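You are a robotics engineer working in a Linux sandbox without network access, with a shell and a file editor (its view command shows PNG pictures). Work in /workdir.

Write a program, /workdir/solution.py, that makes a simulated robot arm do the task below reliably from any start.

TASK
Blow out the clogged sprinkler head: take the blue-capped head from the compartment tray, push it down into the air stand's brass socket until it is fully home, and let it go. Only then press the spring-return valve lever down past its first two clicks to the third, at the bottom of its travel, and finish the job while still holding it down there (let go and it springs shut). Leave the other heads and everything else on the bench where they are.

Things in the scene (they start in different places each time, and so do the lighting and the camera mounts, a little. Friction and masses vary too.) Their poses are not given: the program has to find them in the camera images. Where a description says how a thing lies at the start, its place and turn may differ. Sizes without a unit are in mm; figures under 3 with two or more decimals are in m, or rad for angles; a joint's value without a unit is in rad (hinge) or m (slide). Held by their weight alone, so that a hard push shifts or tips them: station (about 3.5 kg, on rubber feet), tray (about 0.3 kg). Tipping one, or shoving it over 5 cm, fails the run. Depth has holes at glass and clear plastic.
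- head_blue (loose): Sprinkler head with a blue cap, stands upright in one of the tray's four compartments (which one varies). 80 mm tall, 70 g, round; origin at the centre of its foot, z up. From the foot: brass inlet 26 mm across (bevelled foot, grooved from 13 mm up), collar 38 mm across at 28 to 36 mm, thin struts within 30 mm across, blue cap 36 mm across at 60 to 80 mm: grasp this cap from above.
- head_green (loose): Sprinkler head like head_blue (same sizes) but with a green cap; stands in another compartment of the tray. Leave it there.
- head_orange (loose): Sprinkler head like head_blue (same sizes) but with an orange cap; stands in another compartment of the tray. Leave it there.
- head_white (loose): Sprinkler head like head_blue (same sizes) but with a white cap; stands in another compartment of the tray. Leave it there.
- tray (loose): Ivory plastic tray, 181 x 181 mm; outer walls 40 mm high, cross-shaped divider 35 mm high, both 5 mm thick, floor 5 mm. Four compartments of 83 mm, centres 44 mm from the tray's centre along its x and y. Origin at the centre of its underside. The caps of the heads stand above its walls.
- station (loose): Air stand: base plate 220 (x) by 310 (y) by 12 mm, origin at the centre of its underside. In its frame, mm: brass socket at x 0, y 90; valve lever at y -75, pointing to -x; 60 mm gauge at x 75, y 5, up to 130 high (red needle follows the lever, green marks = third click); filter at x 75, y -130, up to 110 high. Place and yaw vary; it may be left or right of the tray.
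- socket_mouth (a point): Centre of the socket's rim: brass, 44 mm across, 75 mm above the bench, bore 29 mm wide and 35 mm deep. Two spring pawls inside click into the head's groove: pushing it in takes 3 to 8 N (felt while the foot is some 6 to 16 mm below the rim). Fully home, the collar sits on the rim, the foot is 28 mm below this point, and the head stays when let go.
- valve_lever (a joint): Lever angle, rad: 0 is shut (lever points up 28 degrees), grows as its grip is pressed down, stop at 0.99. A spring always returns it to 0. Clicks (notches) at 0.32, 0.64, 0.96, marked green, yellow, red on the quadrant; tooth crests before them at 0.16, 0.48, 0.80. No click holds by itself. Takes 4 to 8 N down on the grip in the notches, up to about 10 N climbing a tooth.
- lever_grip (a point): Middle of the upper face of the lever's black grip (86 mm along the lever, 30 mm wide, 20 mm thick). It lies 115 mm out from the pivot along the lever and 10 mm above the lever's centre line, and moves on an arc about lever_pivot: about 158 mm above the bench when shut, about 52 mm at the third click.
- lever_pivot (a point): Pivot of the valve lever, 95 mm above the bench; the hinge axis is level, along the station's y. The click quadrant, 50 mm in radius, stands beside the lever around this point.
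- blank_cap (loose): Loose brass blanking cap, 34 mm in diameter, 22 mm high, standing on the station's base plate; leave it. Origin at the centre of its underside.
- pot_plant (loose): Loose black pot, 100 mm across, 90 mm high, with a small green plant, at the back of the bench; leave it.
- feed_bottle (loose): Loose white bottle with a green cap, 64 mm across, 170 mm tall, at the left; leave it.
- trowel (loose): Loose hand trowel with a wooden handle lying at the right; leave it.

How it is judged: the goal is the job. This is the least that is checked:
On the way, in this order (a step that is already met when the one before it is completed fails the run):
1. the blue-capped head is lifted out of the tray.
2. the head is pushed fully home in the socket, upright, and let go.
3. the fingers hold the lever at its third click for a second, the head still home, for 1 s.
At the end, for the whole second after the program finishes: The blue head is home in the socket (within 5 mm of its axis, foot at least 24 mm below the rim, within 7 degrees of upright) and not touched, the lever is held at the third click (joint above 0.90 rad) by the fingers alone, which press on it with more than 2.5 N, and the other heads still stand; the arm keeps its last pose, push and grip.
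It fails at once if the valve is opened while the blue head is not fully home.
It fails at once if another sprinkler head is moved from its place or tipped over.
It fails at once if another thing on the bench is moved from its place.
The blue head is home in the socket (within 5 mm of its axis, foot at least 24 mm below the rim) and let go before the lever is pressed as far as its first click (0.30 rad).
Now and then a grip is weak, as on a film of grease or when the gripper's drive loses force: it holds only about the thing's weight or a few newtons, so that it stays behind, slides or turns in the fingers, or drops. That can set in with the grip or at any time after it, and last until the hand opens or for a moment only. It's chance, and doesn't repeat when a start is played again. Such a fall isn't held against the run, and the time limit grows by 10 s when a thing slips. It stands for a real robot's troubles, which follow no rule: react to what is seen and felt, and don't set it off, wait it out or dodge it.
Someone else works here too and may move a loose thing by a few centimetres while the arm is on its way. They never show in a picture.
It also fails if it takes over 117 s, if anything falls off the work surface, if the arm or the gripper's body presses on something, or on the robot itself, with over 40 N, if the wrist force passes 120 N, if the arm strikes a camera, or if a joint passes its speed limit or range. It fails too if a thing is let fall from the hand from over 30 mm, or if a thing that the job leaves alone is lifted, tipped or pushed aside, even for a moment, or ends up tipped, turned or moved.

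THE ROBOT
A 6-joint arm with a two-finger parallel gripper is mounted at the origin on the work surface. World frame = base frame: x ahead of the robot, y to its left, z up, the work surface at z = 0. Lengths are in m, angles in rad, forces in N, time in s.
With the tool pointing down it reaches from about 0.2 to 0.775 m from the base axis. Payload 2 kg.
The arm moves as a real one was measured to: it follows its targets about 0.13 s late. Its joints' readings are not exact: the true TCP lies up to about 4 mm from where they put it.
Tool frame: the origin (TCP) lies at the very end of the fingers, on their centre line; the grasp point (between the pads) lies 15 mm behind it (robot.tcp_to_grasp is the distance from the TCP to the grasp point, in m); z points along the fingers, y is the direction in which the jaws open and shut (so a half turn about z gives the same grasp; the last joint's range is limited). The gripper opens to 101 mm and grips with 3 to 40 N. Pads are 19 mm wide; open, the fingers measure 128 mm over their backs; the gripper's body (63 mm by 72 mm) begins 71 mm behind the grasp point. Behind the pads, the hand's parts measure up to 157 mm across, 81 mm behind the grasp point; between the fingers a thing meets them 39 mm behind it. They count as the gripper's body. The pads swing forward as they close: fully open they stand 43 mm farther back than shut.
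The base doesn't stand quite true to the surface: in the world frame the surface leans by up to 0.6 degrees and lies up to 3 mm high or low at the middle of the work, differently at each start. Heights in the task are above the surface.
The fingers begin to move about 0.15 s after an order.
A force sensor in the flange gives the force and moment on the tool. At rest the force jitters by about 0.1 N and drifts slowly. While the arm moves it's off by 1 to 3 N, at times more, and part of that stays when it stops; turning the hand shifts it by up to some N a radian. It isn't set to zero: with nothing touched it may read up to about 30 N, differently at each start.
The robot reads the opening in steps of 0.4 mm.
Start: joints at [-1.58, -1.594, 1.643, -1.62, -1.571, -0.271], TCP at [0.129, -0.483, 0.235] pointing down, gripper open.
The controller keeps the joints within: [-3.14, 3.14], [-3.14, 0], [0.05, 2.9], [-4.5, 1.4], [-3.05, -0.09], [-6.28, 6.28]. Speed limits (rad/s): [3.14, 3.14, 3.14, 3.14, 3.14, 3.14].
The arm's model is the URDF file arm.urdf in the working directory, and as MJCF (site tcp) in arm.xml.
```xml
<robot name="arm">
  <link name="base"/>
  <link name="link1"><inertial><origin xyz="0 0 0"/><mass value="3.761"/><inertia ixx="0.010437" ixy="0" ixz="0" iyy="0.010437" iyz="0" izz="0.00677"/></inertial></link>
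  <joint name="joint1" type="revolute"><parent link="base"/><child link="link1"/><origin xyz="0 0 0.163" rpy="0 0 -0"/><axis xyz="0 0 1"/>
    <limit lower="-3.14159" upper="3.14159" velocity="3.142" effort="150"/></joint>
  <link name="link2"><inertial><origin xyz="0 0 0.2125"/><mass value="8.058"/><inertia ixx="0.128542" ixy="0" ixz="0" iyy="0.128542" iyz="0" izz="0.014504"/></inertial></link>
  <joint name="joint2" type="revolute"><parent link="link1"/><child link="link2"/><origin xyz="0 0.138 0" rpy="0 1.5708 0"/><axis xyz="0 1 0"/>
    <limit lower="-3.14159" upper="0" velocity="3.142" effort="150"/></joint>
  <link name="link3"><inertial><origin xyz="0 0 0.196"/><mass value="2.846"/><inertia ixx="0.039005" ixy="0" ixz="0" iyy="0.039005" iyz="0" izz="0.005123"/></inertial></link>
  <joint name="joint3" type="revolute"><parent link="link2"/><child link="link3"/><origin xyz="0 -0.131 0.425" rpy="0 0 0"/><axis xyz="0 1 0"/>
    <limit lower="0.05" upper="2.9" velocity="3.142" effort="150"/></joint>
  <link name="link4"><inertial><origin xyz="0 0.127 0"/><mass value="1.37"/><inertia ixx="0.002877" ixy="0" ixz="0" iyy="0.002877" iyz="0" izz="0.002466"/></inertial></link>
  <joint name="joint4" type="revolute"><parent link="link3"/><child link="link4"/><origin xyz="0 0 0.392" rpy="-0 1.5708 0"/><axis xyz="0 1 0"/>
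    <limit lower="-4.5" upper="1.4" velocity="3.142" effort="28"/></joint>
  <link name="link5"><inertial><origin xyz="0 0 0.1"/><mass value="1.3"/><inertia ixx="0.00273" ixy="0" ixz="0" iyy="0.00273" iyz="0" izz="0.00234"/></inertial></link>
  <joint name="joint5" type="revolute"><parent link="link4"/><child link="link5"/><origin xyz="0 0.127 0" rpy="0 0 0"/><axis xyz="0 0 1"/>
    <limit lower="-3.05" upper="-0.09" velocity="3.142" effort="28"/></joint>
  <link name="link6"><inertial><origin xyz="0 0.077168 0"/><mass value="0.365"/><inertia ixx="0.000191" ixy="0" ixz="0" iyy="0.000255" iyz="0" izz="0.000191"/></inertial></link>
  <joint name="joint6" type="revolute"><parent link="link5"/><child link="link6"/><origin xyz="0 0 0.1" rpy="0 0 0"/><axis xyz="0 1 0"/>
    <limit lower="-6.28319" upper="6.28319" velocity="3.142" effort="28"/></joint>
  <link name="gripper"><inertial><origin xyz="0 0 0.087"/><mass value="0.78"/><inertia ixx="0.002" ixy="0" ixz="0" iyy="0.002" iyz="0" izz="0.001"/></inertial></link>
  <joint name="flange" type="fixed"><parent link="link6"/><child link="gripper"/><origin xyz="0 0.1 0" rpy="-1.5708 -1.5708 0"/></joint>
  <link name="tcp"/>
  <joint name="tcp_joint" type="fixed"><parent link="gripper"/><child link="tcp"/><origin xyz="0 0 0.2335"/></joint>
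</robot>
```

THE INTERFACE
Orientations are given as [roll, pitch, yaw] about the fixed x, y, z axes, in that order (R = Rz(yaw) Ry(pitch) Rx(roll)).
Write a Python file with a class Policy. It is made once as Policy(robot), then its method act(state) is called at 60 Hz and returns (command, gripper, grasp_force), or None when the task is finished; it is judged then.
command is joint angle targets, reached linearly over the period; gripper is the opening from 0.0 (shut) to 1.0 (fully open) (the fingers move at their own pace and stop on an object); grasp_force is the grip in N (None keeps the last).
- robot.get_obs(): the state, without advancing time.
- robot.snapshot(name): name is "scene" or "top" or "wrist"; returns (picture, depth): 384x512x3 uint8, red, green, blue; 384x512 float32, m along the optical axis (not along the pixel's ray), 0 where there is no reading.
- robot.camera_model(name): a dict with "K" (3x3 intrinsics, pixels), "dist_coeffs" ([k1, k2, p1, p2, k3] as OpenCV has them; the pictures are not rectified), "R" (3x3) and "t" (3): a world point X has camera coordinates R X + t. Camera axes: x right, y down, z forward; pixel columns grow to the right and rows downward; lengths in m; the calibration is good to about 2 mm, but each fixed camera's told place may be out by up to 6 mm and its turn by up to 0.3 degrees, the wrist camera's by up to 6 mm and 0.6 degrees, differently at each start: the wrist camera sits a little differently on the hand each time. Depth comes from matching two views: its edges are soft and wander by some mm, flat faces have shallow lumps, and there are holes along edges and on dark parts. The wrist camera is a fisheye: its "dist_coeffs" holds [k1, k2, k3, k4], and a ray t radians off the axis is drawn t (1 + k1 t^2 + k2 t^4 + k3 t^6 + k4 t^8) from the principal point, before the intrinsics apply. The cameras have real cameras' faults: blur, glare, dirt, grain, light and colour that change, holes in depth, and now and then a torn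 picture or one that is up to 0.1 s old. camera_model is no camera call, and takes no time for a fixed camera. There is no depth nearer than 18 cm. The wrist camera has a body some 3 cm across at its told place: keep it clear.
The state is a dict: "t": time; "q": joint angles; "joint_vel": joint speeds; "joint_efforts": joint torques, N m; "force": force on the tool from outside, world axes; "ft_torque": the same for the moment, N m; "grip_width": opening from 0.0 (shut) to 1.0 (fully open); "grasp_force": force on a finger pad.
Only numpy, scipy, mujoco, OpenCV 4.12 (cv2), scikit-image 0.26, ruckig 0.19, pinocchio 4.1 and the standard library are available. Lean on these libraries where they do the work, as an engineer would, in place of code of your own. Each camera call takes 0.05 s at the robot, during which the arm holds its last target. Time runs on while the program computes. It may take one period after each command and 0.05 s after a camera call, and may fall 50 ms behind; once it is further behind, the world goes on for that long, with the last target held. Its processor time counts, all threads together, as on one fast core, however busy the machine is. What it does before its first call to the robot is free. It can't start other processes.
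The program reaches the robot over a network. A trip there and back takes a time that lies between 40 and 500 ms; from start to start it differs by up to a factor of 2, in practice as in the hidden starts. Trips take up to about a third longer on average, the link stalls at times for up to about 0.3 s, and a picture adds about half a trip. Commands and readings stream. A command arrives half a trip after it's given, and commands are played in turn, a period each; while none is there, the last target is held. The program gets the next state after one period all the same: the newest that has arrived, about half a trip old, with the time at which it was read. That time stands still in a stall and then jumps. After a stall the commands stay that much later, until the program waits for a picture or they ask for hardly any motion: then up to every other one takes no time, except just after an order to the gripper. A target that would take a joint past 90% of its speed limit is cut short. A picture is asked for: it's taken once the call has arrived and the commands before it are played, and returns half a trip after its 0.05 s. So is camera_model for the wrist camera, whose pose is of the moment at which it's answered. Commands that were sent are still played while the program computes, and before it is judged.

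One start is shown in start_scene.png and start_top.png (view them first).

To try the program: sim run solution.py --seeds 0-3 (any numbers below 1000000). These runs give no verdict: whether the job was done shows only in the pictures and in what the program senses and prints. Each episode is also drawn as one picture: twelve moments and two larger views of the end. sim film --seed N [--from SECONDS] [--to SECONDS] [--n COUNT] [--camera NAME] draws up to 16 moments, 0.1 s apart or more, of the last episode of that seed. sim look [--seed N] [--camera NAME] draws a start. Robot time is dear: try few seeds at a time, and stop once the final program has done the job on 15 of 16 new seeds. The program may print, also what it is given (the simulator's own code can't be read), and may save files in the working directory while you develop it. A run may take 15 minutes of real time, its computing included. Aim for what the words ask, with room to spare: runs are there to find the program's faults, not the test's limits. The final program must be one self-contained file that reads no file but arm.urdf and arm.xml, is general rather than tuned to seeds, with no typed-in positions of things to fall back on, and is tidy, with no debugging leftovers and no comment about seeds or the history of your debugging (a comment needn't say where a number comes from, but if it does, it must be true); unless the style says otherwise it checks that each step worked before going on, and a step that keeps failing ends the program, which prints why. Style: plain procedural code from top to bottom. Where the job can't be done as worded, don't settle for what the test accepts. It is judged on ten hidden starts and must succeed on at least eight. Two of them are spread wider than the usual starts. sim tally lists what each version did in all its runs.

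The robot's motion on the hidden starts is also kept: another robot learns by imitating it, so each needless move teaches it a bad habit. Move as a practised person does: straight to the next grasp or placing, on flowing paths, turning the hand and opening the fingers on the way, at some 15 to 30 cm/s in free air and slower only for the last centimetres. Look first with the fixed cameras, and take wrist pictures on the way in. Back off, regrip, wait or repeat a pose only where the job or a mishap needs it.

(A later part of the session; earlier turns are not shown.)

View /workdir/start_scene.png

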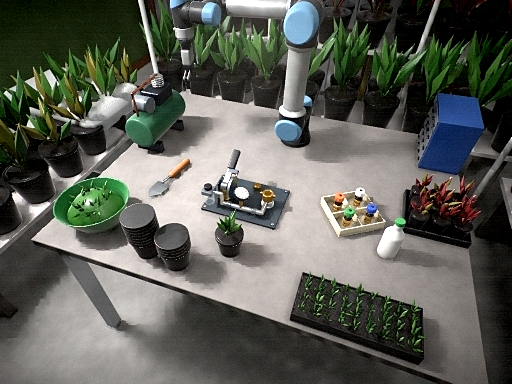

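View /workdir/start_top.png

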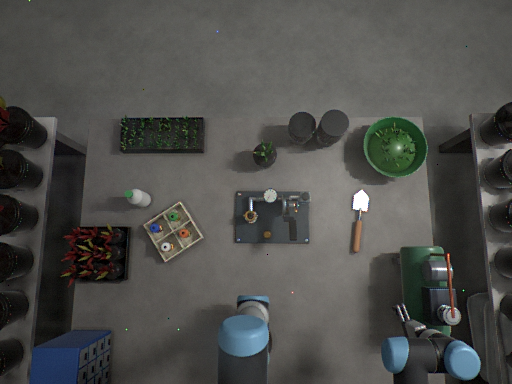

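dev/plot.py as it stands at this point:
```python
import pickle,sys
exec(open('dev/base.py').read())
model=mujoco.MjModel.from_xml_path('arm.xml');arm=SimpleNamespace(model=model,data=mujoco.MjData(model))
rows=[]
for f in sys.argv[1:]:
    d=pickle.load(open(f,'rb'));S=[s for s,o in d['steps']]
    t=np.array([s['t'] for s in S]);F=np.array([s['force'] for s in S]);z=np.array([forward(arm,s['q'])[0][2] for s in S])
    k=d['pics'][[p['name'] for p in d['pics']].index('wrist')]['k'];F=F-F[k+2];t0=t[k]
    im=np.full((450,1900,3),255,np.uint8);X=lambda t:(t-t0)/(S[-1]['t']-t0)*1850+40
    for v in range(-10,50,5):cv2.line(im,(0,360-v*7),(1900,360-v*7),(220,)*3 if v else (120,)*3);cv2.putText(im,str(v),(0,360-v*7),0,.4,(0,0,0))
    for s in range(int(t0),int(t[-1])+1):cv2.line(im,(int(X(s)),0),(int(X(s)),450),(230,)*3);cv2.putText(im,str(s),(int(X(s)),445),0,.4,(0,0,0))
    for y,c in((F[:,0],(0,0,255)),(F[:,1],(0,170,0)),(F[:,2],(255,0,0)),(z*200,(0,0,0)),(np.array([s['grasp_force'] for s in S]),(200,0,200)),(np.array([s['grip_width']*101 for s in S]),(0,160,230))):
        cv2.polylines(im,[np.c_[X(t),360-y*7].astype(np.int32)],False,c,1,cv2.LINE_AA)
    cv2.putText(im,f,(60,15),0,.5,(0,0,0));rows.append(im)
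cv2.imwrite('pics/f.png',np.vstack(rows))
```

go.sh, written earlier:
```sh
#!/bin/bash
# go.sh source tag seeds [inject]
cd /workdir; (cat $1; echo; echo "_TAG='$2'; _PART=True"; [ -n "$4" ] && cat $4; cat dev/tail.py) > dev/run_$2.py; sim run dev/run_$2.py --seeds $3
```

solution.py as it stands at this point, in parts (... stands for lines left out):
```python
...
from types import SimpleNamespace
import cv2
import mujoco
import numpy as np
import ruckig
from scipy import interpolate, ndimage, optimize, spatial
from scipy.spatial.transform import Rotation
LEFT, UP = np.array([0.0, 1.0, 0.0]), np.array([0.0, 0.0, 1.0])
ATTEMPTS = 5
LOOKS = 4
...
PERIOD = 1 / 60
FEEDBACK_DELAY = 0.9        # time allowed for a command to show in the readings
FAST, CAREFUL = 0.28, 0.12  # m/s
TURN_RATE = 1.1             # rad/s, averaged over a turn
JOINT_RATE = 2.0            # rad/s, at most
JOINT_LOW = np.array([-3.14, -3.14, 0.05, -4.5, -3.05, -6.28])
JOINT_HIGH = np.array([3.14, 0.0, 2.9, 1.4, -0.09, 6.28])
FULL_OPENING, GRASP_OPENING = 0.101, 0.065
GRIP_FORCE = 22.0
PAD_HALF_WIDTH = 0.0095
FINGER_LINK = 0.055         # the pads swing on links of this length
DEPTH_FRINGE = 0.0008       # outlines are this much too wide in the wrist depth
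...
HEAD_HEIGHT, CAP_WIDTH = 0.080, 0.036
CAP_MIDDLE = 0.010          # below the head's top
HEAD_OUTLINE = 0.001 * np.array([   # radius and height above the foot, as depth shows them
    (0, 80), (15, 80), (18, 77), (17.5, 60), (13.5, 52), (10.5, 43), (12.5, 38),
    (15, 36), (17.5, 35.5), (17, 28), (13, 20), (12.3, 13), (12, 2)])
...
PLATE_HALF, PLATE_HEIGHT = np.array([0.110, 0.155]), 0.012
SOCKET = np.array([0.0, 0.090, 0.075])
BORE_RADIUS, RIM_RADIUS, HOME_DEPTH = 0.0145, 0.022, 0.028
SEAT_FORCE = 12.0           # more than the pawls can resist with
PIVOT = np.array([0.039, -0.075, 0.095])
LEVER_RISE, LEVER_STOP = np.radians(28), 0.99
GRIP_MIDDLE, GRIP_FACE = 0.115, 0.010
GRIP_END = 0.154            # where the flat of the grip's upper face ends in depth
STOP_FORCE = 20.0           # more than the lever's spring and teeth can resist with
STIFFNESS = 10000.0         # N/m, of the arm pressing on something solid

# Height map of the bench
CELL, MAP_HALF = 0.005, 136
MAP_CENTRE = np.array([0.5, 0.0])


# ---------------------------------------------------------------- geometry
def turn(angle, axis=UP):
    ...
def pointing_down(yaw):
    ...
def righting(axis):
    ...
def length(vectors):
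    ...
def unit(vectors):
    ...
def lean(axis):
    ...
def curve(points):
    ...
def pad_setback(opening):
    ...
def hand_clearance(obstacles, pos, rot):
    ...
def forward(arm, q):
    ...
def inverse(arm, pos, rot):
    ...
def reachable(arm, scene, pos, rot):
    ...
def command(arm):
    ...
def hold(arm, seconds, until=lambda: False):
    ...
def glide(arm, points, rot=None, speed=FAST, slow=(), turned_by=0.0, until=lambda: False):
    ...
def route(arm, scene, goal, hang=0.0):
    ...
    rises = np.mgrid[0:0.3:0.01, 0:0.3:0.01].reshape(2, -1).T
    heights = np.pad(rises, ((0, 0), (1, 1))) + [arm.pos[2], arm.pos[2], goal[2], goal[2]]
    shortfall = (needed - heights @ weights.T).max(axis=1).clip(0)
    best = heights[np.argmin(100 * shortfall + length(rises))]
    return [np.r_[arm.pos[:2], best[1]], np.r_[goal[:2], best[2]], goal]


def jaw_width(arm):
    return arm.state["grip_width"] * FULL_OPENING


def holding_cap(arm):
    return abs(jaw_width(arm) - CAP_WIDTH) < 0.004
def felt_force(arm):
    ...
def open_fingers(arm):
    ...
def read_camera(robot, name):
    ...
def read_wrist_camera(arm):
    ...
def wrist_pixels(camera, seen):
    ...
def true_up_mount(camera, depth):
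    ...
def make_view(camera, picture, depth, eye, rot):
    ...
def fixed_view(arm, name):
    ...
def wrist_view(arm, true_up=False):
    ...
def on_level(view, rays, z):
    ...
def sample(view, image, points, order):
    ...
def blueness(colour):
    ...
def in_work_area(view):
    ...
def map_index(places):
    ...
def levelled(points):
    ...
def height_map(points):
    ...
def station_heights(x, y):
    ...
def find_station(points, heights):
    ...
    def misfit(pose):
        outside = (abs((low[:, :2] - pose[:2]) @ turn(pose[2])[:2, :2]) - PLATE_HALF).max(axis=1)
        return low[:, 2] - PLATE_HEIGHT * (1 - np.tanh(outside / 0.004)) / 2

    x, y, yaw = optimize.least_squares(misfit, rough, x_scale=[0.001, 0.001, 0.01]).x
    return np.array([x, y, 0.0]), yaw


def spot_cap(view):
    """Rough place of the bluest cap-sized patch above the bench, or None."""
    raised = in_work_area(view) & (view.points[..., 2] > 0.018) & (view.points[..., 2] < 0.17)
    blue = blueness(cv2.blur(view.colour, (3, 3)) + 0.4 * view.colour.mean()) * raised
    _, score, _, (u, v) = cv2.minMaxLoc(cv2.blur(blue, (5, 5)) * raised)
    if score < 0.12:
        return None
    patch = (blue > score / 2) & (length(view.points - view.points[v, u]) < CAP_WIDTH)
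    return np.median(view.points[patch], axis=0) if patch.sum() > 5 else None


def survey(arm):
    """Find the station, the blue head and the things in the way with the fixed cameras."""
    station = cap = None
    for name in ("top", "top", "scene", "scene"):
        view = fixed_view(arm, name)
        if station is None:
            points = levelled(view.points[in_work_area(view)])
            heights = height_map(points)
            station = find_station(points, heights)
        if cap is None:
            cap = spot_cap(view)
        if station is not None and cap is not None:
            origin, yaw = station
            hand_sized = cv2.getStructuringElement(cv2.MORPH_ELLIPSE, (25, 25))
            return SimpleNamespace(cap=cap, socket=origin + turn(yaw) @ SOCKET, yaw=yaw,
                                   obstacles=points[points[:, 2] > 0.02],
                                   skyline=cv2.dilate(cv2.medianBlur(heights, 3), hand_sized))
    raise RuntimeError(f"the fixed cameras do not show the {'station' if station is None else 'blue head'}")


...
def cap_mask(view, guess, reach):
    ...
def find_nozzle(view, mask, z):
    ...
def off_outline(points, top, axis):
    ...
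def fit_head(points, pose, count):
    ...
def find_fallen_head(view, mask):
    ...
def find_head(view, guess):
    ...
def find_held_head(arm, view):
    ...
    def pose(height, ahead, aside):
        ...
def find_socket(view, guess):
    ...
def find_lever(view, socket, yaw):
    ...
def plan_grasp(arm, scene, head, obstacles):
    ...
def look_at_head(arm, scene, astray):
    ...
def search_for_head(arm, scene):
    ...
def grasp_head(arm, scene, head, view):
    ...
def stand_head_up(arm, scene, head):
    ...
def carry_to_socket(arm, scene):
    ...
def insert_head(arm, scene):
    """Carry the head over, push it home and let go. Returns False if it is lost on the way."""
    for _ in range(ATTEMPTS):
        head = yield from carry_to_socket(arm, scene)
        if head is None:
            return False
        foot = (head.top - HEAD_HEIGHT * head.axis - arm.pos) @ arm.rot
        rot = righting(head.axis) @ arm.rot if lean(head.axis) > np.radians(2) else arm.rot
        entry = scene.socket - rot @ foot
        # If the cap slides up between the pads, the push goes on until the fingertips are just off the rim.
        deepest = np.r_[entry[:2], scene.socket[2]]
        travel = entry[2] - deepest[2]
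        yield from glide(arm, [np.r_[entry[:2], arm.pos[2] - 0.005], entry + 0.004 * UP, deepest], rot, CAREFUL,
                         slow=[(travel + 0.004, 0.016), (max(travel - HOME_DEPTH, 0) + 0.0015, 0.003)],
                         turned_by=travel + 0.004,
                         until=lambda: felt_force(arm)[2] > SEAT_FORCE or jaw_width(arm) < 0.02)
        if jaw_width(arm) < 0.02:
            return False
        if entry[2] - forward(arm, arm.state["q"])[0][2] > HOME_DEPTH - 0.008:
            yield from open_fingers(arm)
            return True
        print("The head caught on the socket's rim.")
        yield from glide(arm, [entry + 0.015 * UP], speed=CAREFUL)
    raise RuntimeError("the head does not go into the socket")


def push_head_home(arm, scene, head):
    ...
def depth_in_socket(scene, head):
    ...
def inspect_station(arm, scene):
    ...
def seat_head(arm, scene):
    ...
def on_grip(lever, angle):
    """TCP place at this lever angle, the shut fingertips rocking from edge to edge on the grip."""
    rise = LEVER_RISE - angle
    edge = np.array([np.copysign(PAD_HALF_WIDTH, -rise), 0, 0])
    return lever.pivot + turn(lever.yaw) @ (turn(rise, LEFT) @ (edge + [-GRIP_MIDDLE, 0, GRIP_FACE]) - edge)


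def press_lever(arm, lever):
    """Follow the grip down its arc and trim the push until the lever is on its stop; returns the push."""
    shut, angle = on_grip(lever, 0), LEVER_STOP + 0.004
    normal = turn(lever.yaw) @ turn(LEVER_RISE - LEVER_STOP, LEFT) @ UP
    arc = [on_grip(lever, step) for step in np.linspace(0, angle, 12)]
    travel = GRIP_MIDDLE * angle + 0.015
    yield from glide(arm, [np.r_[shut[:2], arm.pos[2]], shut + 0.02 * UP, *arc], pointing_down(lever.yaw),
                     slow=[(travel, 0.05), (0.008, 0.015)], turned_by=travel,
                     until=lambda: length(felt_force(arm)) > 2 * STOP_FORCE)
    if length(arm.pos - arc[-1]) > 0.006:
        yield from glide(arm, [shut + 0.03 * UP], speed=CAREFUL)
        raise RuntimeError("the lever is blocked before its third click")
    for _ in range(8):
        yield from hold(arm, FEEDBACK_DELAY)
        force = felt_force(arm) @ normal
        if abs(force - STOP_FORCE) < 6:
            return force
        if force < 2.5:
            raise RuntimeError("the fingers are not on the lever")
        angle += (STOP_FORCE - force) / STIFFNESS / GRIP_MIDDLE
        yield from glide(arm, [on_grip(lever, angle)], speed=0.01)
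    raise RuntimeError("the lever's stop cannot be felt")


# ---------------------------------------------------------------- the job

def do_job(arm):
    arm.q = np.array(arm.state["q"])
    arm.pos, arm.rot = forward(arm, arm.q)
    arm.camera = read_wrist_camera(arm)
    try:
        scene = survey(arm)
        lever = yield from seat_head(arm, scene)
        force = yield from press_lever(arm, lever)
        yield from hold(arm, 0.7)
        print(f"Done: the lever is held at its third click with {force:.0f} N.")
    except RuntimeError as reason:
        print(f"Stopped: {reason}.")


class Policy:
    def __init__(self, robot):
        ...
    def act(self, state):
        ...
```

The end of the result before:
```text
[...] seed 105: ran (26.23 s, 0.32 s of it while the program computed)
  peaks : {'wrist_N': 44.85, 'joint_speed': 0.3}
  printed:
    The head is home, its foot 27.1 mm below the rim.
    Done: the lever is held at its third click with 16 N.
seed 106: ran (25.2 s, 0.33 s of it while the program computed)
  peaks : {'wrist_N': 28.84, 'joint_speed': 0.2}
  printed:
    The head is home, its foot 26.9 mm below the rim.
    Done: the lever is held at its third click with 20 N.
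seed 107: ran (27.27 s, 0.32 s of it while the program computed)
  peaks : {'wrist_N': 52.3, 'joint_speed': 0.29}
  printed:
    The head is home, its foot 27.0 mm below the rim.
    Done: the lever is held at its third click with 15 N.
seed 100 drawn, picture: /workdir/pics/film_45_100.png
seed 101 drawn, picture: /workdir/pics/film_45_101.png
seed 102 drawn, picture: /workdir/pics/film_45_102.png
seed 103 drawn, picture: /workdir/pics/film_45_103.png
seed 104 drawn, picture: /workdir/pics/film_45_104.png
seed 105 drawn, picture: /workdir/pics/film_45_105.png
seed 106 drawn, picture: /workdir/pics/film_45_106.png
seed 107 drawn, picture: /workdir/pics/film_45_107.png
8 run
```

```bash
cd /workdir; dev/go.sh solution.py o 102,105,107 | grep -v drawn; python3 dev/plot.py data/o_*
```

View /workdir/pics/f.png

```text
seed 102: ran (25.63 s, 0.33 s of it while the program computed)
  peaks : {'wrist_N': 39.18, 'joint_speed': 0.28}
  printed:
      survey (([476.2, 215.3,  85.7]), ([496.2, -48.9,  75. ]), -6)
      plan_grasp (15, 0, 0)
      find_head (([-6.5,  1.2, -5.9]), 0, 1.0)
      plan_grasp (15, 0, 0)
      find_socket (([-4.8, -1.7, -6.2]), True)
      find_held_head (([ -0.1,  -0.5, -29.4]), ([ 0.3,  0.1, 50.6]), 0.93)
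      find_head (([-0.8, -0.7,  0. ]), 0, 1.0)
      find_lever [ 2.   0.5 -0.3]
    The head is home, its foot 28.0 mm below the rim.
      end force 23.9 pad 10.6 mm above modelled stop 1.2
    Done: the lever is held at its third click with 22 N.
    log data/o_3983.pkl
seed 105: ran (25.03 s, 0.33 s of it while the program computed)
  peaks : {'wrist_N': 43.07, 'joint_speed': 0.3}
  printed:
      survey (([408.3, 190. ,  83. ]), ([479.8, -97.6,  75. ]), 0)
      plan_grasp (14, 0, 0)
      find_head (([-8.3, -6.8,  3.1]), 0, 1.0)
      plan_grasp (14, 0, 0)
      find_socket (([-4.2, -6.5,  1.3]), True)
      find_held_head (([ -0.4,   0.9, -29.4]), ([-0. , -0.4, 50.6]), 0.99)
      find_head (([-0.8, -1.3,  1. ]), 0, 1.0)
      find_lever [2.6 1.9 0.9]
    The head is home, its foot 27.0 mm below the rim.
      end force 24.9 pad 11.7 mm above modelled stop 0.4
    Done: the lever is held at its third click with 24 N.
    log data/o_0756.pkl
seed 107: ran (26.81 s, 0.33 s of it while the program computed)
  peaks : {'wrist_N': 48.93, 'joint_speed': 0.29}
  printed:
      survey (([485.3, 287.9,  75.1]), ([502.2, -92.2,  75. ]), 7)
      plan_grasp (15, 0, 0)
      find_head (([-3.9, 12.2,  2.9]), 0, 1.0)
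      plan_grasp (15, 0, 0)
      find_socket (([-1.2, 12.1, -4.8]), True)
      find_held_head (([ -0.6,   0.1, -29.4]), ([ 0.2,  0.3, 50.6]), 0.98)
      find_head (([ 0.4, -0.1,  1. ]), 0, 1.0)
      find_lever [-0.4 -1.   0.5]
    The head is home, its foot 27.0 mm below the rim.
      end force 19.1 pad 7.7 mm above modelled stop 2.7
    Done: the lever is held at its third click with 16 N.
    log data/o_5188.pkl
3 run
```

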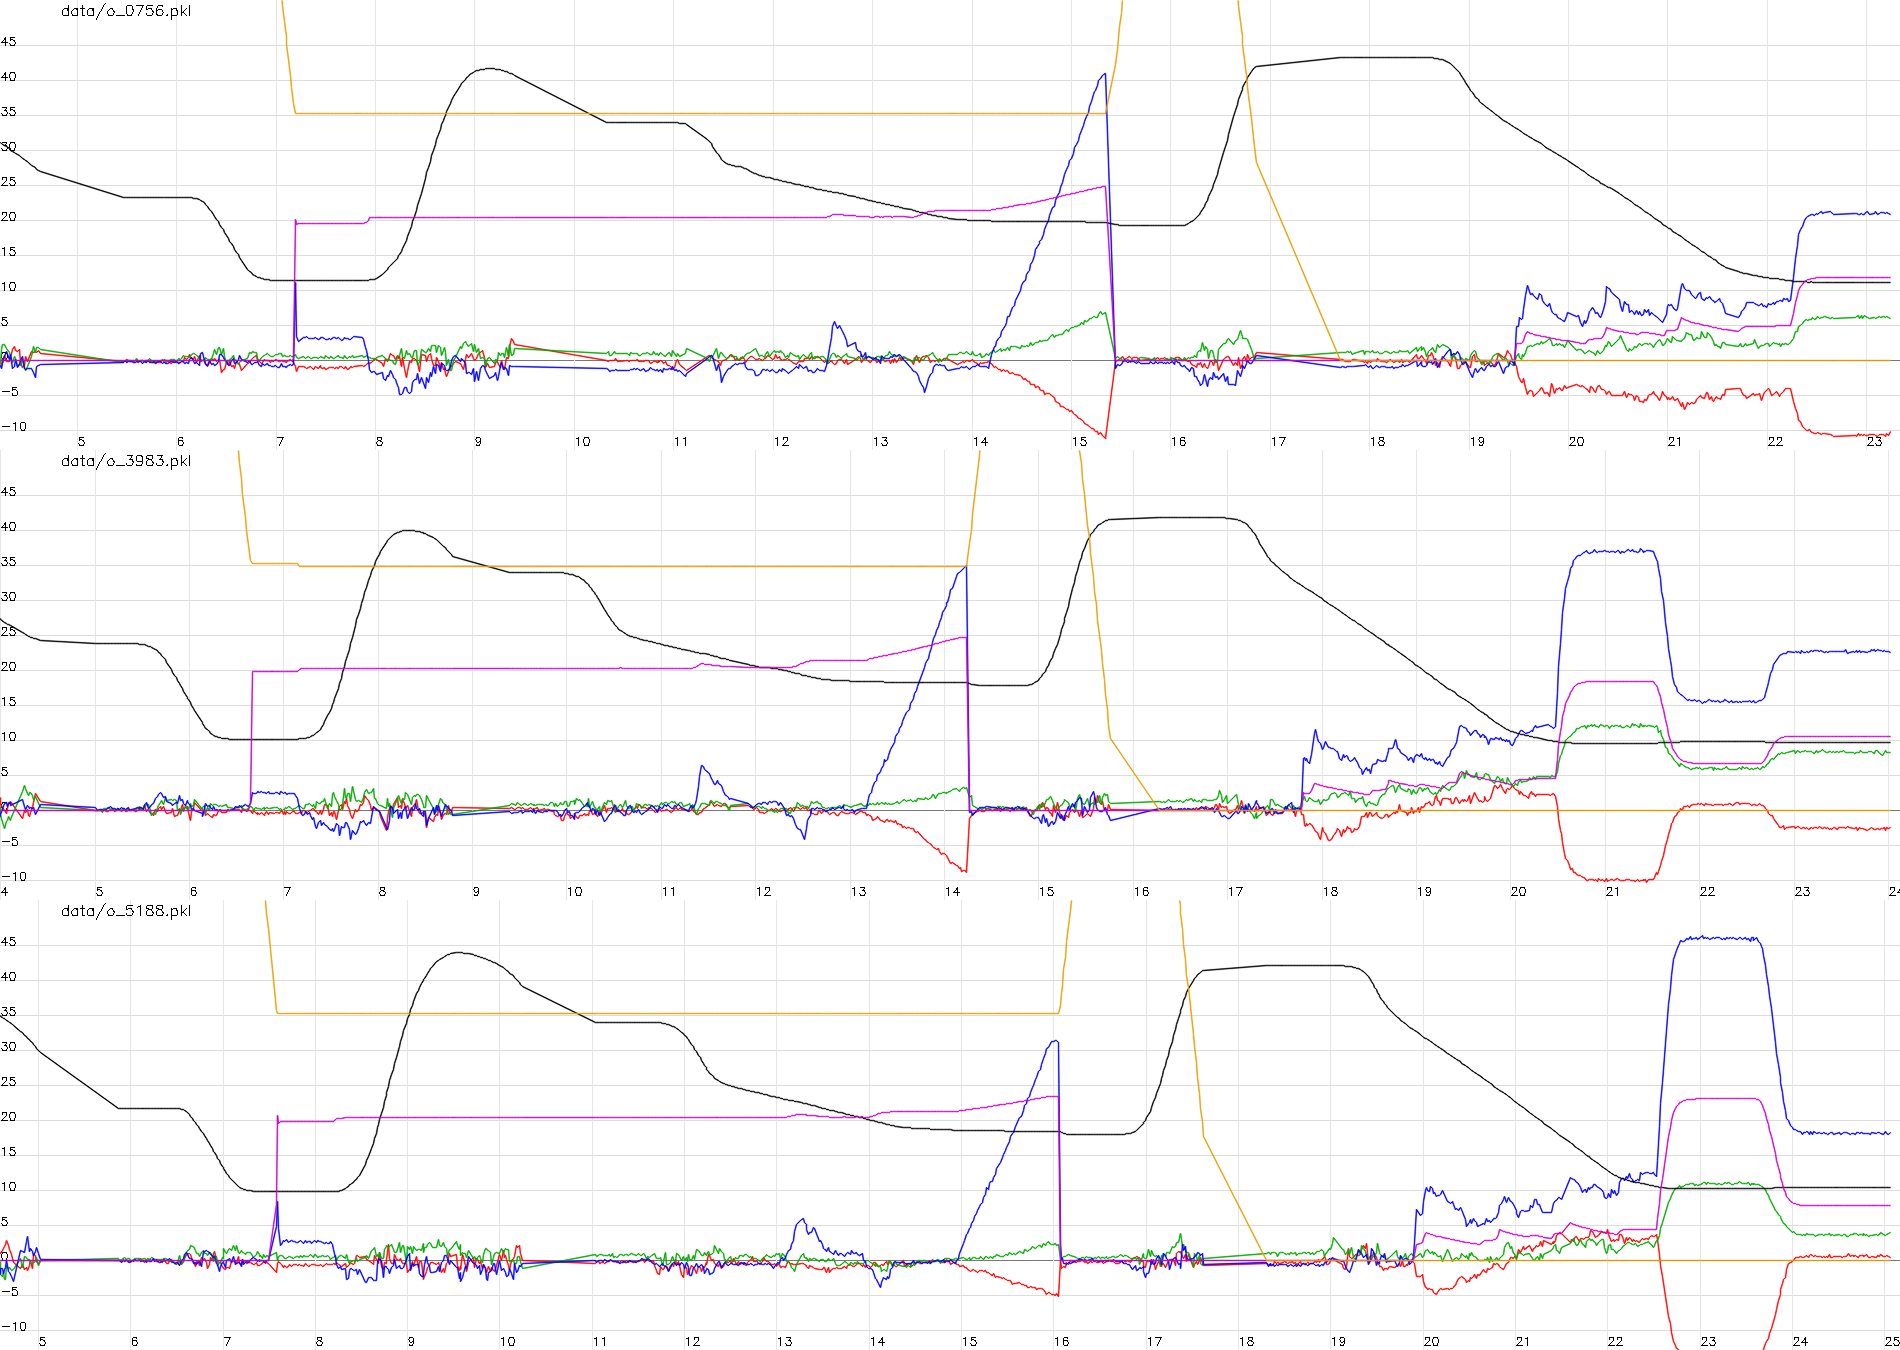

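```bash
cd /workdir; python3 - <<'E'
s=open('solution.py').read()
def rep(a,b):
    global s
    assert s.count(a)==1,a
    s=s.replace(a,b)
a=s.index("def press_lever");b=s.index("# ---------------------------------------------------------------- the job")
s=s[:a]+'''def press_lever(arm, lever):
    """Follow the grip down its arc until the stop is felt, and hold it there. Returns the push."""
    shut, stop = on_grip(lever, 0), on_grip(lever, LEVER_STOP)
    normal = turn(lever.yaw) @ turn(LEVER_RISE - LEVER_STOP, LEFT) @ UP
    margin = 0.007
    arc = [on_grip(lever, angle) for angle in np.linspace(0, LEVER_STOP + margin / GRIP_MIDDLE, 12)]
    travel = 0.015 + GRIP_MIDDLE * LEVER_STOP + margin

    def on_stop(force):
        return length(measured_pos(arm) - stop) < margin and felt_force(arm) @ normal > force

    yield from glide(arm, [np.r_[shut[:2], arm.pos[2]], shut + 0.02 * UP, *arc], pointing_down(lever.yaw),
                     slow=[(travel, 0.05), (margin + 0.007, 0.015), (margin + 0.0015, 0.0015)], turned_by=travel,
                     until=lambda: on_stop(STOP_FORCE) or length(felt_force(arm)) > 2 * STOP_FORCE)
    if length(arm.pos - stop) > 2 * margin:
        yield from glide(arm, [shut + 0.03 * UP], speed=CAREFUL)
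        raise RuntimeError("the lever is blocked before its third click")
    yield from hold(arm, 1.2)
    if not on_stop(STOP_FORCE - 2):
        raise RuntimeError("the lever's stop cannot be felt")
    return felt_force(arm) @ normal


'''+s[b:]
rep("        yield from hold(arm, 0.7)\n","")
rep("STOP_FORCE = 20.0           # more than the lever's spring and teeth can resist with\nSTIFFNESS = 10000.0         # N/m, of the arm pressing on something solid\n","STOP_FORCE = 15.0           # more than the lever's spring can resist with\n")
rep("def jaw_width(arm):",'def measured_pos(arm):\n    return forward(arm, arm.state["q"])[0]\n\n\ndef jaw_width(arm):')
rep('entry[2] - forward(arm, arm.state["q"])[0][2]','entry[2] - measured_pos(arm)[2]')
rep('''        travel = entry[2] - deepest[2]
''','''        travel = entry[2] - deepest[2]
        spare = max(travel - HOME_DEPTH, 0)
''')
rep('''slow=[(travel + 0.004, 0.016), (max(travel - HOME_DEPTH, 0) + 0.0015, 0.003)],
                         turned_by=travel + 0.004,
''','''slow=[(travel + 0.004, 0.016), (spare + 0.0006, 0.0022)], turned_by=travel + 0.004,
''')
rep('''def spot_cap(view):
    """Rough place of the bluest cap-sized patch above the bench, or None."""
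    raised = in_work_area(view) & (view.points[..., 2] > 0.018) & (view.points[..., 2] < 0.17)''','''def spot_cap(view, lowest=0.018, highest=0.17):
    """Rough place of the bluest cap-sized patch between these heights, or None."""
    raised = in_work_area(view) & (view.points[..., 2] > lowest) & (view.points[..., 2] < highest)''')
rep("            cap = spot_cap(view)\n","            cap = spot_cap(view, HEAD_HEIGHT - 0.03, HEAD_HEIGHT + 0.03)\n")
open('solution.py','w').write(s)
E
sed -n '/^# -* taking the head/,$p' solution.py; awk 'length>120' solution.py; sim run solution.py --seeds 200-207 | sed 's/(forces smoothed.*limit)//'
```

```text
# ---------------------------------------------------------------- taking the head

def plan_grasp(arm, scene, head, obstacles):
    """The hand pose on the cap that has room and needs least turning.

    A head that stands or leans a little is taken along its axis, a fallen one at a slant.
    """
    middle = head.top - CAP_MIDDLE * head.axis
    obstacles = obstacles[length(obstacles - middle) < 0.3]
    spine = np.outer(((obstacles - head.top) @ head.axis).clip(-HEAD_HEIGHT, 0), head.axis) + head.top
    obstacles = obstacles[length(obstacles - spine) > 0.028]
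    axial = lean(head.axis) < np.radians(35)
    if axial:
        reach, ample = 0.015, 0.015
        options = [(abs(spin), righting(head.axis).T @ pointing_down(scene.yaw + spin))
                   for spin in np.radians(np.arange(-90, 91, 15))]
    else:
        reach, ample = 0.007, 0.007
        heading, hinge = np.arctan2(head.axis[1], head.axis[0]), unit(np.cross(UP, head.axis))
        options = [(2 * abs(share - 0.45) - 0.2 * np.cos(heading + flip - scene.yaw),
                    turn(share * lean(head.axis), hinge) @ pointing_down(heading + flip))
                   for share in (0.15, 0.3, 0.45, 0.6) for flip in (0, np.pi)]
    grasps = []
    for effort, rot in options:
        pos = middle + (reach + pad_setback(CAP_WIDTH)) * rot[:, 2]
        if inverse(arm, pos - 0.07 * rot[:, 2], rot) is not None and (axial or reachable(arm, scene, pos, rot)):
            room = min(hand_clearance(obstacles, pos, rot), ample)
            grasps.append(SimpleNamespace(pos=pos, rot=rot, axial=axial, room=room, merit=room - 0.004 * effort))
    grasps = [grasp for grasp in grasps if grasp.room > 0]
    return max(grasps, key=lambda grasp: grasp.merit, default=None)


def look_at_head(arm, scene, astray):
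    """Bring the open hand over the blue head and measure it, from farther off if it has gone astray.

    A head that is not upright may be rolling, so it has to show twice in the same place.
    """
    rough = plan_grasp(arm, scene, SimpleNamespace(top=scene.cap, axis=UP), scene.obstacles)
    rot = pointing_down(scene.yaw) if astray or rough is None else rough.rot
    arm.opening = GRASP_OPENING
    for _ in range(2 * LOOKS):
        height = max(scene.cap[2] + (0.08 if astray else 0.033), scene.skyline[map_index(scene.cap)] + 0.02)
        goal = np.r_[scene.cap[:2], height] - 0.025 * astray * rot[:, 0]
        if length(goal - arm.pos) > 0.06:
            yield from glide(arm, route(arm, scene, goal), rot)
        elif length(goal - arm.pos) > 0.01:
            yield from glide(arm, [goal], rot)
        view = yield from wrist_view(arm, true_up=not astray)
        head = find_head(view, scene.cap)
        if head is None:
            yield from search_for_head(arm, scene)
            astray = True
            continue
        shift, scene.cap = length(head.top[:2] - scene.cap[:2]), head.top
        if shift < (0.02 if lean(head.axis) == 0 else 0.003):
            return head, view
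    raise RuntimeError("the wrist camera gets no steady view of the blue head")


def search_for_head(arm, scene):
    """Find a lost head with any camera, moving the arm out of the way if it hides it."""
    for _ in range(2):
        for name in ("scene", "top", "wrist"):
            cap = spot_cap((yield from wrist_view(arm)) if name == "wrist" else fixed_view(arm, name))
            if cap is not None:
                scene.cap = cap
                return
        aside = turn(-0.7 * np.copysign(1, arm.pos[1])) @ np.r_[0.45 * unit(arm.pos[:2]), 0.25]
        yield from glide(arm, route(arm, scene, aside))
    raise RuntimeError("no camera shows the blue head")


def grasp_head(arm, scene, head, view):
    """Close the fingers on the cap. Returns the grasp, or None after backing off from a miss."""
    seen = view.points[view.solid & (view.depth > 0.195)][::25]
    unseen = spatial.cKDTree(seen[:, :2]).query(scene.obstacles[:, :2], distance_upper_bound=0.02)[0] > 0.01
    unseen &= length(scene.obstacles - head.top) > 0.06
    grasp = plan_grasp(arm, scene, head, np.vstack([seen, scene.obstacles[unseen]]))
    if grasp is None:
        raise RuntimeError("the blue head lies where the hand cannot get at its cap")
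    start = arm.pos
    lead_in = [grasp.pos - back * grasp.rot[:, 2] for back in (0.06, 0.03)]
    bumped = yield from glide(arm, [*lead_in, grasp.pos], grasp.rot, CAREFUL, turned_by=0.035,
                              until=lambda: felt_force(arm)[2] > SEAT_FORCE)
    if not bumped:
        arm.opening = 0.0
        yield from hold(arm, 2.0, until=lambda: jaw_width(arm) < CAP_WIDTH + 0.001)
        yield from hold(arm, 0.08)
        if holding_cap(arm):
            return grasp
    print("The fingers missed the cap.")
    yield from open_fingers(arm)
    yield from glide(arm, [lead_in[0], start], speed=CAREFUL)
    return None


def stand_head_up(arm, scene, head):
    """Set a head that was taken at a slant upright on free bench, to be taken again from above."""
    foot = (head.top - HEAD_HEIGHT * head.axis - arm.pos) @ arm.rot
    places = np.mgrid[0.3:0.7:0.04, -0.4:0.41:0.04, 0:1].reshape(3, -1).T
    places = places[(scene.skyline[map_index(places)] < 0.009) & (abs(length(places) - 0.53) < 0.17)]
    righted = righting(head.axis) @ arm.rot
    options = [(length(place - head.top) + 0.1 * abs(spin), place, turn(spin) @ righted)
               for spin in (0.0, -0.8, 0.8, -1.6, 1.6) for place in places]
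    for _, place, rot in sorted(options, key=lambda option: option[0]):
        pos = place - rot @ foot
        if (all(reachable(arm, scene, pos + rise * UP, rot) for rise in (-0.012, 0.15))
                and hand_clearance(scene.obstacles, pos, rot) > 0.04):
            break
    else:
        raise RuntimeError("there is no free place to stand the fallen head up")
    yield from glide(arm, [np.r_[arm.pos[:2], 0.2]])
    yield from glide(arm, [*route(arm, scene, pos + 0.1 * UP, hang=HEAD_HEIGHT), pos + 0.012 * UP], rot,
                     turned_by=0.06)
    yield from hold(arm, FEEDBACK_DELAY)
    arm.at_rest = arm.state
    if holding_cap(arm):
        yield from glide(arm, [pos - 0.012 * UP], speed=0.004, until=lambda: felt_force(arm)[2] > 3)
    yield from open_fingers(arm)
    clear = arm.pos - 0.02 * rot[:, 2] + 0.02 * UP
    yield from glide(arm, [clear, clear + 0.08 * UP])
    scene.cap = place + HEAD_HEIGHT * UP


# ---------------------------------------------------------------- seating the head

def carry_to_socket(arm, scene):
    """Bring the head to just short of the socket and measure both. Returns None if it is lost."""
    rot = pointing_down(scene.yaw)
    points = route(arm, scene, scene.socket + rot @ [-0.035, 0, -0.095], hang=0.055)
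    for look in range(LOOKS):
        if (yield from glide(arm, points, rot, until=lambda: not holding_cap(arm))):
            return None
        view = yield from wrist_view(arm)
        if not holding_cap(arm):
            return None
        socket, head = find_socket(view, scene.socket), find_held_head(arm, view)
        if socket is None:
            points = [arm.pos + rot @ [-0.02, 0, -0.02]]
            continue
        scene.socket = socket.centre
        if head is not None and (socket.sharp or look >= 2):
            return head
        points = [scene.socket + rot @ [-0.045 - 0.01 * look, 0, -0.1]]
    raise RuntimeError("the wrist camera does not show the socket and the held head clearly")


def insert_head(arm, scene):
    """Carry the head over, push it home and let go. Returns False if it is lost on the way."""
    for _ in range(ATTEMPTS):
        head = yield from carry_to_socket(arm, scene)
        if head is None:
            return False
        foot = (head.top - HEAD_HEIGHT * head.axis - arm.pos) @ arm.rot
        rot = righting(head.axis) @ arm.rot if lean(head.axis) > np.radians(2) else arm.rot
        entry = scene.socket - rot @ foot
        # If the cap slides up between the pads, the push goes on until the fingertips are just off the rim.
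        deepest = np.r_[entry[:2], scene.socket[2]]
        travel = entry[2] - deepest[2]
        spare = max(travel - HOME_DEPTH, 0)
        yield from glide(arm, [np.r_[entry[:2], arm.pos[2] - 0.005], entry + 0.004 * UP, deepest], rot, CAREFUL,
                         slow=[(travel + 0.004, 0.016), (spare + 0.0006, 0.0022)], turned_by=travel + 0.004,
                         until=lambda: felt_force(arm)[2] > SEAT_FORCE or jaw_width(arm) < 0.02)
        if jaw_width(arm) < 0.02:
            return False
        if entry[2] - measured_pos(arm)[2] > HOME_DEPTH - 0.008:
            yield from open_fingers(arm)
            return True
        print("The head caught on the socket's rim.")
        yield from glide(arm, [entry + 0.015 * UP], speed=CAREFUL)
    raise RuntimeError("the head does not go into the socket")


def push_head_home(arm, scene, head):
    """Press a head that stands part way in the socket down with the shut fingertips."""
    arm.opening = 0.0
    beyond = np.r_[head.top[:2], scene.socket[2] + HEAD_HEIGHT - HOME_DEPTH - 0.008]
    yield from glide(arm, [head.top + 0.04 * UP, head.top, beyond], speed=CAREFUL,
                     slow=[(head.top[2] - beyond[2] + 0.012, 0.016), (0.012, 0.003)],
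                     until=lambda: felt_force(arm)[2] > SEAT_FORCE)


def depth_in_socket(scene, head):
    """How far the foot is below the rim; zero unless the head is upright where the socket can be."""
    offset = head.top - scene.socket
    inside = lean(head.axis) < np.radians(7) and length(offset[:2]) < 0.05
    return HEAD_HEIGHT - offset[2] if inside else 0.0


def inspect_station(arm, scene):
    """On the way to the lever, check the head. Returns the lever if the head is home, else None."""
    scene.cap = scene.socket + (HEAD_HEIGHT - HOME_DEPTH) * UP
    goal = scene.socket + turn(scene.yaw) @ [-0.04, -0.09, 0.14]
    for order in glide(arm, [np.r_[arm.pos[:2], scene.cap[2]], np.r_[arm.pos[:2], goal[2]], goal],
                       pointing_down(scene.yaw)):
        if arm.pos[2] > scene.cap[2] + 0.015:
            arm.opening = 0.0
        yield order
    doubts = 0
    for _ in range(LOOKS):
        view = yield from wrist_view(arm)
        head = find_head(view, scene.cap)
        if head is None or abs(depth_in_socket(scene, head) - HOME_DEPTH) > 0.004:
            doubts += 1
            if doubts == 2:
                print("The head is not home.")
                return None
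        elif lever := find_lever(view, np.r_[head.top[:2], scene.socket[2]], scene.yaw):
            print(f"The head is home, its foot {1000 * depth_in_socket(scene, head):.1f} mm below the rim.")
            return lever
    raise RuntimeError("the wrist camera does not show the lever")


def seat_head(arm, scene):
    """Get the blue head home from wherever it is. Returns the lever, as seen afterwards."""
    for attempt in range(ATTEMPTS):
        head, view = yield from look_at_head(arm, scene, astray=attempt > 0)
        if depth_in_socket(scene, head) > 0.005:
            yield from push_head_home(arm, scene, head)
        else:
            grasp = yield from grasp_head(arm, scene, head, view)
            if grasp is None:
                continue
            if not grasp.axial:
                yield from stand_head_up(arm, scene, head)
                continue
            if not (yield from insert_head(arm, scene)):
                print("The head slipped out of the fingers.")
                yield from search_for_head(arm, scene)
                continue
        lever = yield from inspect_station(arm, scene)
        if lever is not None:
            return lever
    raise RuntimeError(f"the blue head is not home after {ATTEMPTS} attempts")


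# ---------------------------------------------------------------- pressing the lever

def on_grip(lever, angle):
    """TCP place at this lever angle, the shut fingertips rocking from edge to edge on the grip."""
    rise = LEVER_RISE - angle
    edge = np.array([np.copysign(PAD_HALF_WIDTH, -rise), 0, 0])
    return lever.pivot + turn(lever.yaw) @ (turn(rise, LEFT) @ (edge + [-GRIP_MIDDLE, 0, GRIP_FACE]) - edge)


def press_lever(arm, lever):
    """Follow the grip down its arc until the stop is felt, and hold it there. Returns the push."""
    shut, stop = on_grip(lever, 0), on_grip(lever, LEVER_STOP)
    normal = turn(lever.yaw) @ turn(LEVER_RISE - LEVER_STOP, LEFT) @ UP
    margin = 0.007
    arc = [on_grip(lever, angle) for angle in np.linspace(0, LEVER_STOP + margin / GRIP_MIDDLE, 12)]
    travel = 0.015 + GRIP_MIDDLE * LEVER_STOP + margin

    def on_stop(force):
        return length(measured_pos(arm) - stop) < margin and felt_force(arm) @ normal > force

    yield from glide(arm, [np.r_[shut[:2], arm.pos[2]], shut + 0.02 * UP, *arc], pointing_down(lever.yaw),
                     slow=[(travel, 0.05), (margin + 0.007, 0.015), (margin + 0.0015, 0.0015)], turned_by=travel,
                     until=lambda: on_stop(STOP_FORCE) or length(felt_force(arm)) > 2 * STOP_FORCE)
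    if length(arm.pos - stop) > 2 * margin:
        yield from glide(arm, [shut + 0.03 * UP], speed=CAREFUL)
        raise RuntimeError("the lever is blocked before its third click")
    yield from hold(arm, 1.2)
    if not on_stop(STOP_FORCE - 2):
        raise RuntimeError("the lever's stop cannot be felt")
    return felt_force(arm) @ normal


# ---------------------------------------------------------------- the job

def do_job(arm):
    arm.q = np.array(arm.state["q"])
    arm.pos, arm.rot = forward(arm, arm.q)
    arm.camera = read_wrist_camera(arm)
    try:
        scene = survey(arm)
        lever = yield from seat_head(arm, scene)
        force = yield from press_lever(arm, lever)
        print(f"Done: the lever is held at its third click with {force:.0f} N.")
    except RuntimeError as reason:
        print(f"Stopped: {reason}.")


class Policy:
    def __init__(self, robot):
        cv2.setNumThreads(1)
        model = mujoco.MjModel.from_xml_path("arm.xml")
        self.arm = SimpleNamespace(robot=robot, model=model, data=mujoco.MjData(model), opening=FULL_OPENING)
        self.commands = do_job(self.arm)

    def act(self, state):
        self.arm.state = state
        return next(self.commands, None)
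seed 200: ran (25.89 s, 0.34 s of it while the program computed)
  peaks : {'wrist_N': 31.42, 'joint_speed': 0.29}
  printed:
    The head is home, its foot 27.2 mm below the rim.
    Done: the lever is held at its third click with 31 N.
seed 201: ran (26.62 s, 0.32 s of it while the program computed)
  peaks : {'wrist_N': 29.19, 'joint_speed': 0.29}
  printed:
    The head is home, its foot 28.1 mm below the rim.
    Done: the lever is held at its third click with 28 N.
seed 202: ran (27.17 s, 0.34 s of it while the program computed)
  peaks : {'wrist_N': 25.03, 'joint_speed': 0.48}
  printed:
    The head is home, its foot 27.8 mm below the rim.
    Done: the lever is held at its third click with 24 N.
seed 203: ran (24.94 s, 0.34 s of it while the program computed)
  peaks : {'wrist_N': 24.94, 'joint_speed': 0.27}
  printed:
    The head is home, its foot 27.3 mm below the rim.
    Done: the lever is held at its third click with 25 N.
seed 204: ran (25.92 s, 0.31 s of it while the program computed)
  peaks : {'wrist_N': 24.53, 'joint_speed': 0.25}
  printed:
    The head is home, its foot 27.4 mm below the rim.
    Done: the lever is held at its third click with 25 N.
seed 205: ran (26.84 s, 0.33 s of it while the program computed)
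  peaks : {'wrist_N': 29.4, 'joint_speed': 0.25}
  printed:
    The head is home, its foot 27.9 mm below the rim.
    Done: the lever is held at its third click with 29 N.
seed 206: ran (24.93 s, 0.34 s of it while the program computed)
  peaks : {'wrist_N': 24.43, 'joint_speed': 0.22}
  printed:
    The head is home, its foot 27.4 mm below the rim.
    Done: the lever is held at its third click with 24 N.
seed 207: ran (27.59 s, 0.34 s of it while the program computed)
  peaks : {'wrist_N': 25.76, 'joint_speed': 0.25}
  printed:
    The head is home, its foot 27.4 mm below the rim.
    Done: the lever is held at its third click with 24 N.
seed 200 drawn, picture: /workdir/pics/film_56_200.png
seed 201 drawn, picture: /workdir/pics/film_56_201.png
seed 202 drawn, picture: /workdir/pics/film_56_202.png
seed 203 drawn, picture: /workdir/pics/film_56_203.png
seed 204 drawn, picture: /workdir/pics/film_56_204.png
seed 205 drawn, picture: /workdir/pics/film_56_205.png
seed 206 drawn, picture: /workdir/pics/film_56_206.png
seed 207 drawn, picture: /workdir/pics/film_56_207.png
8 run
```

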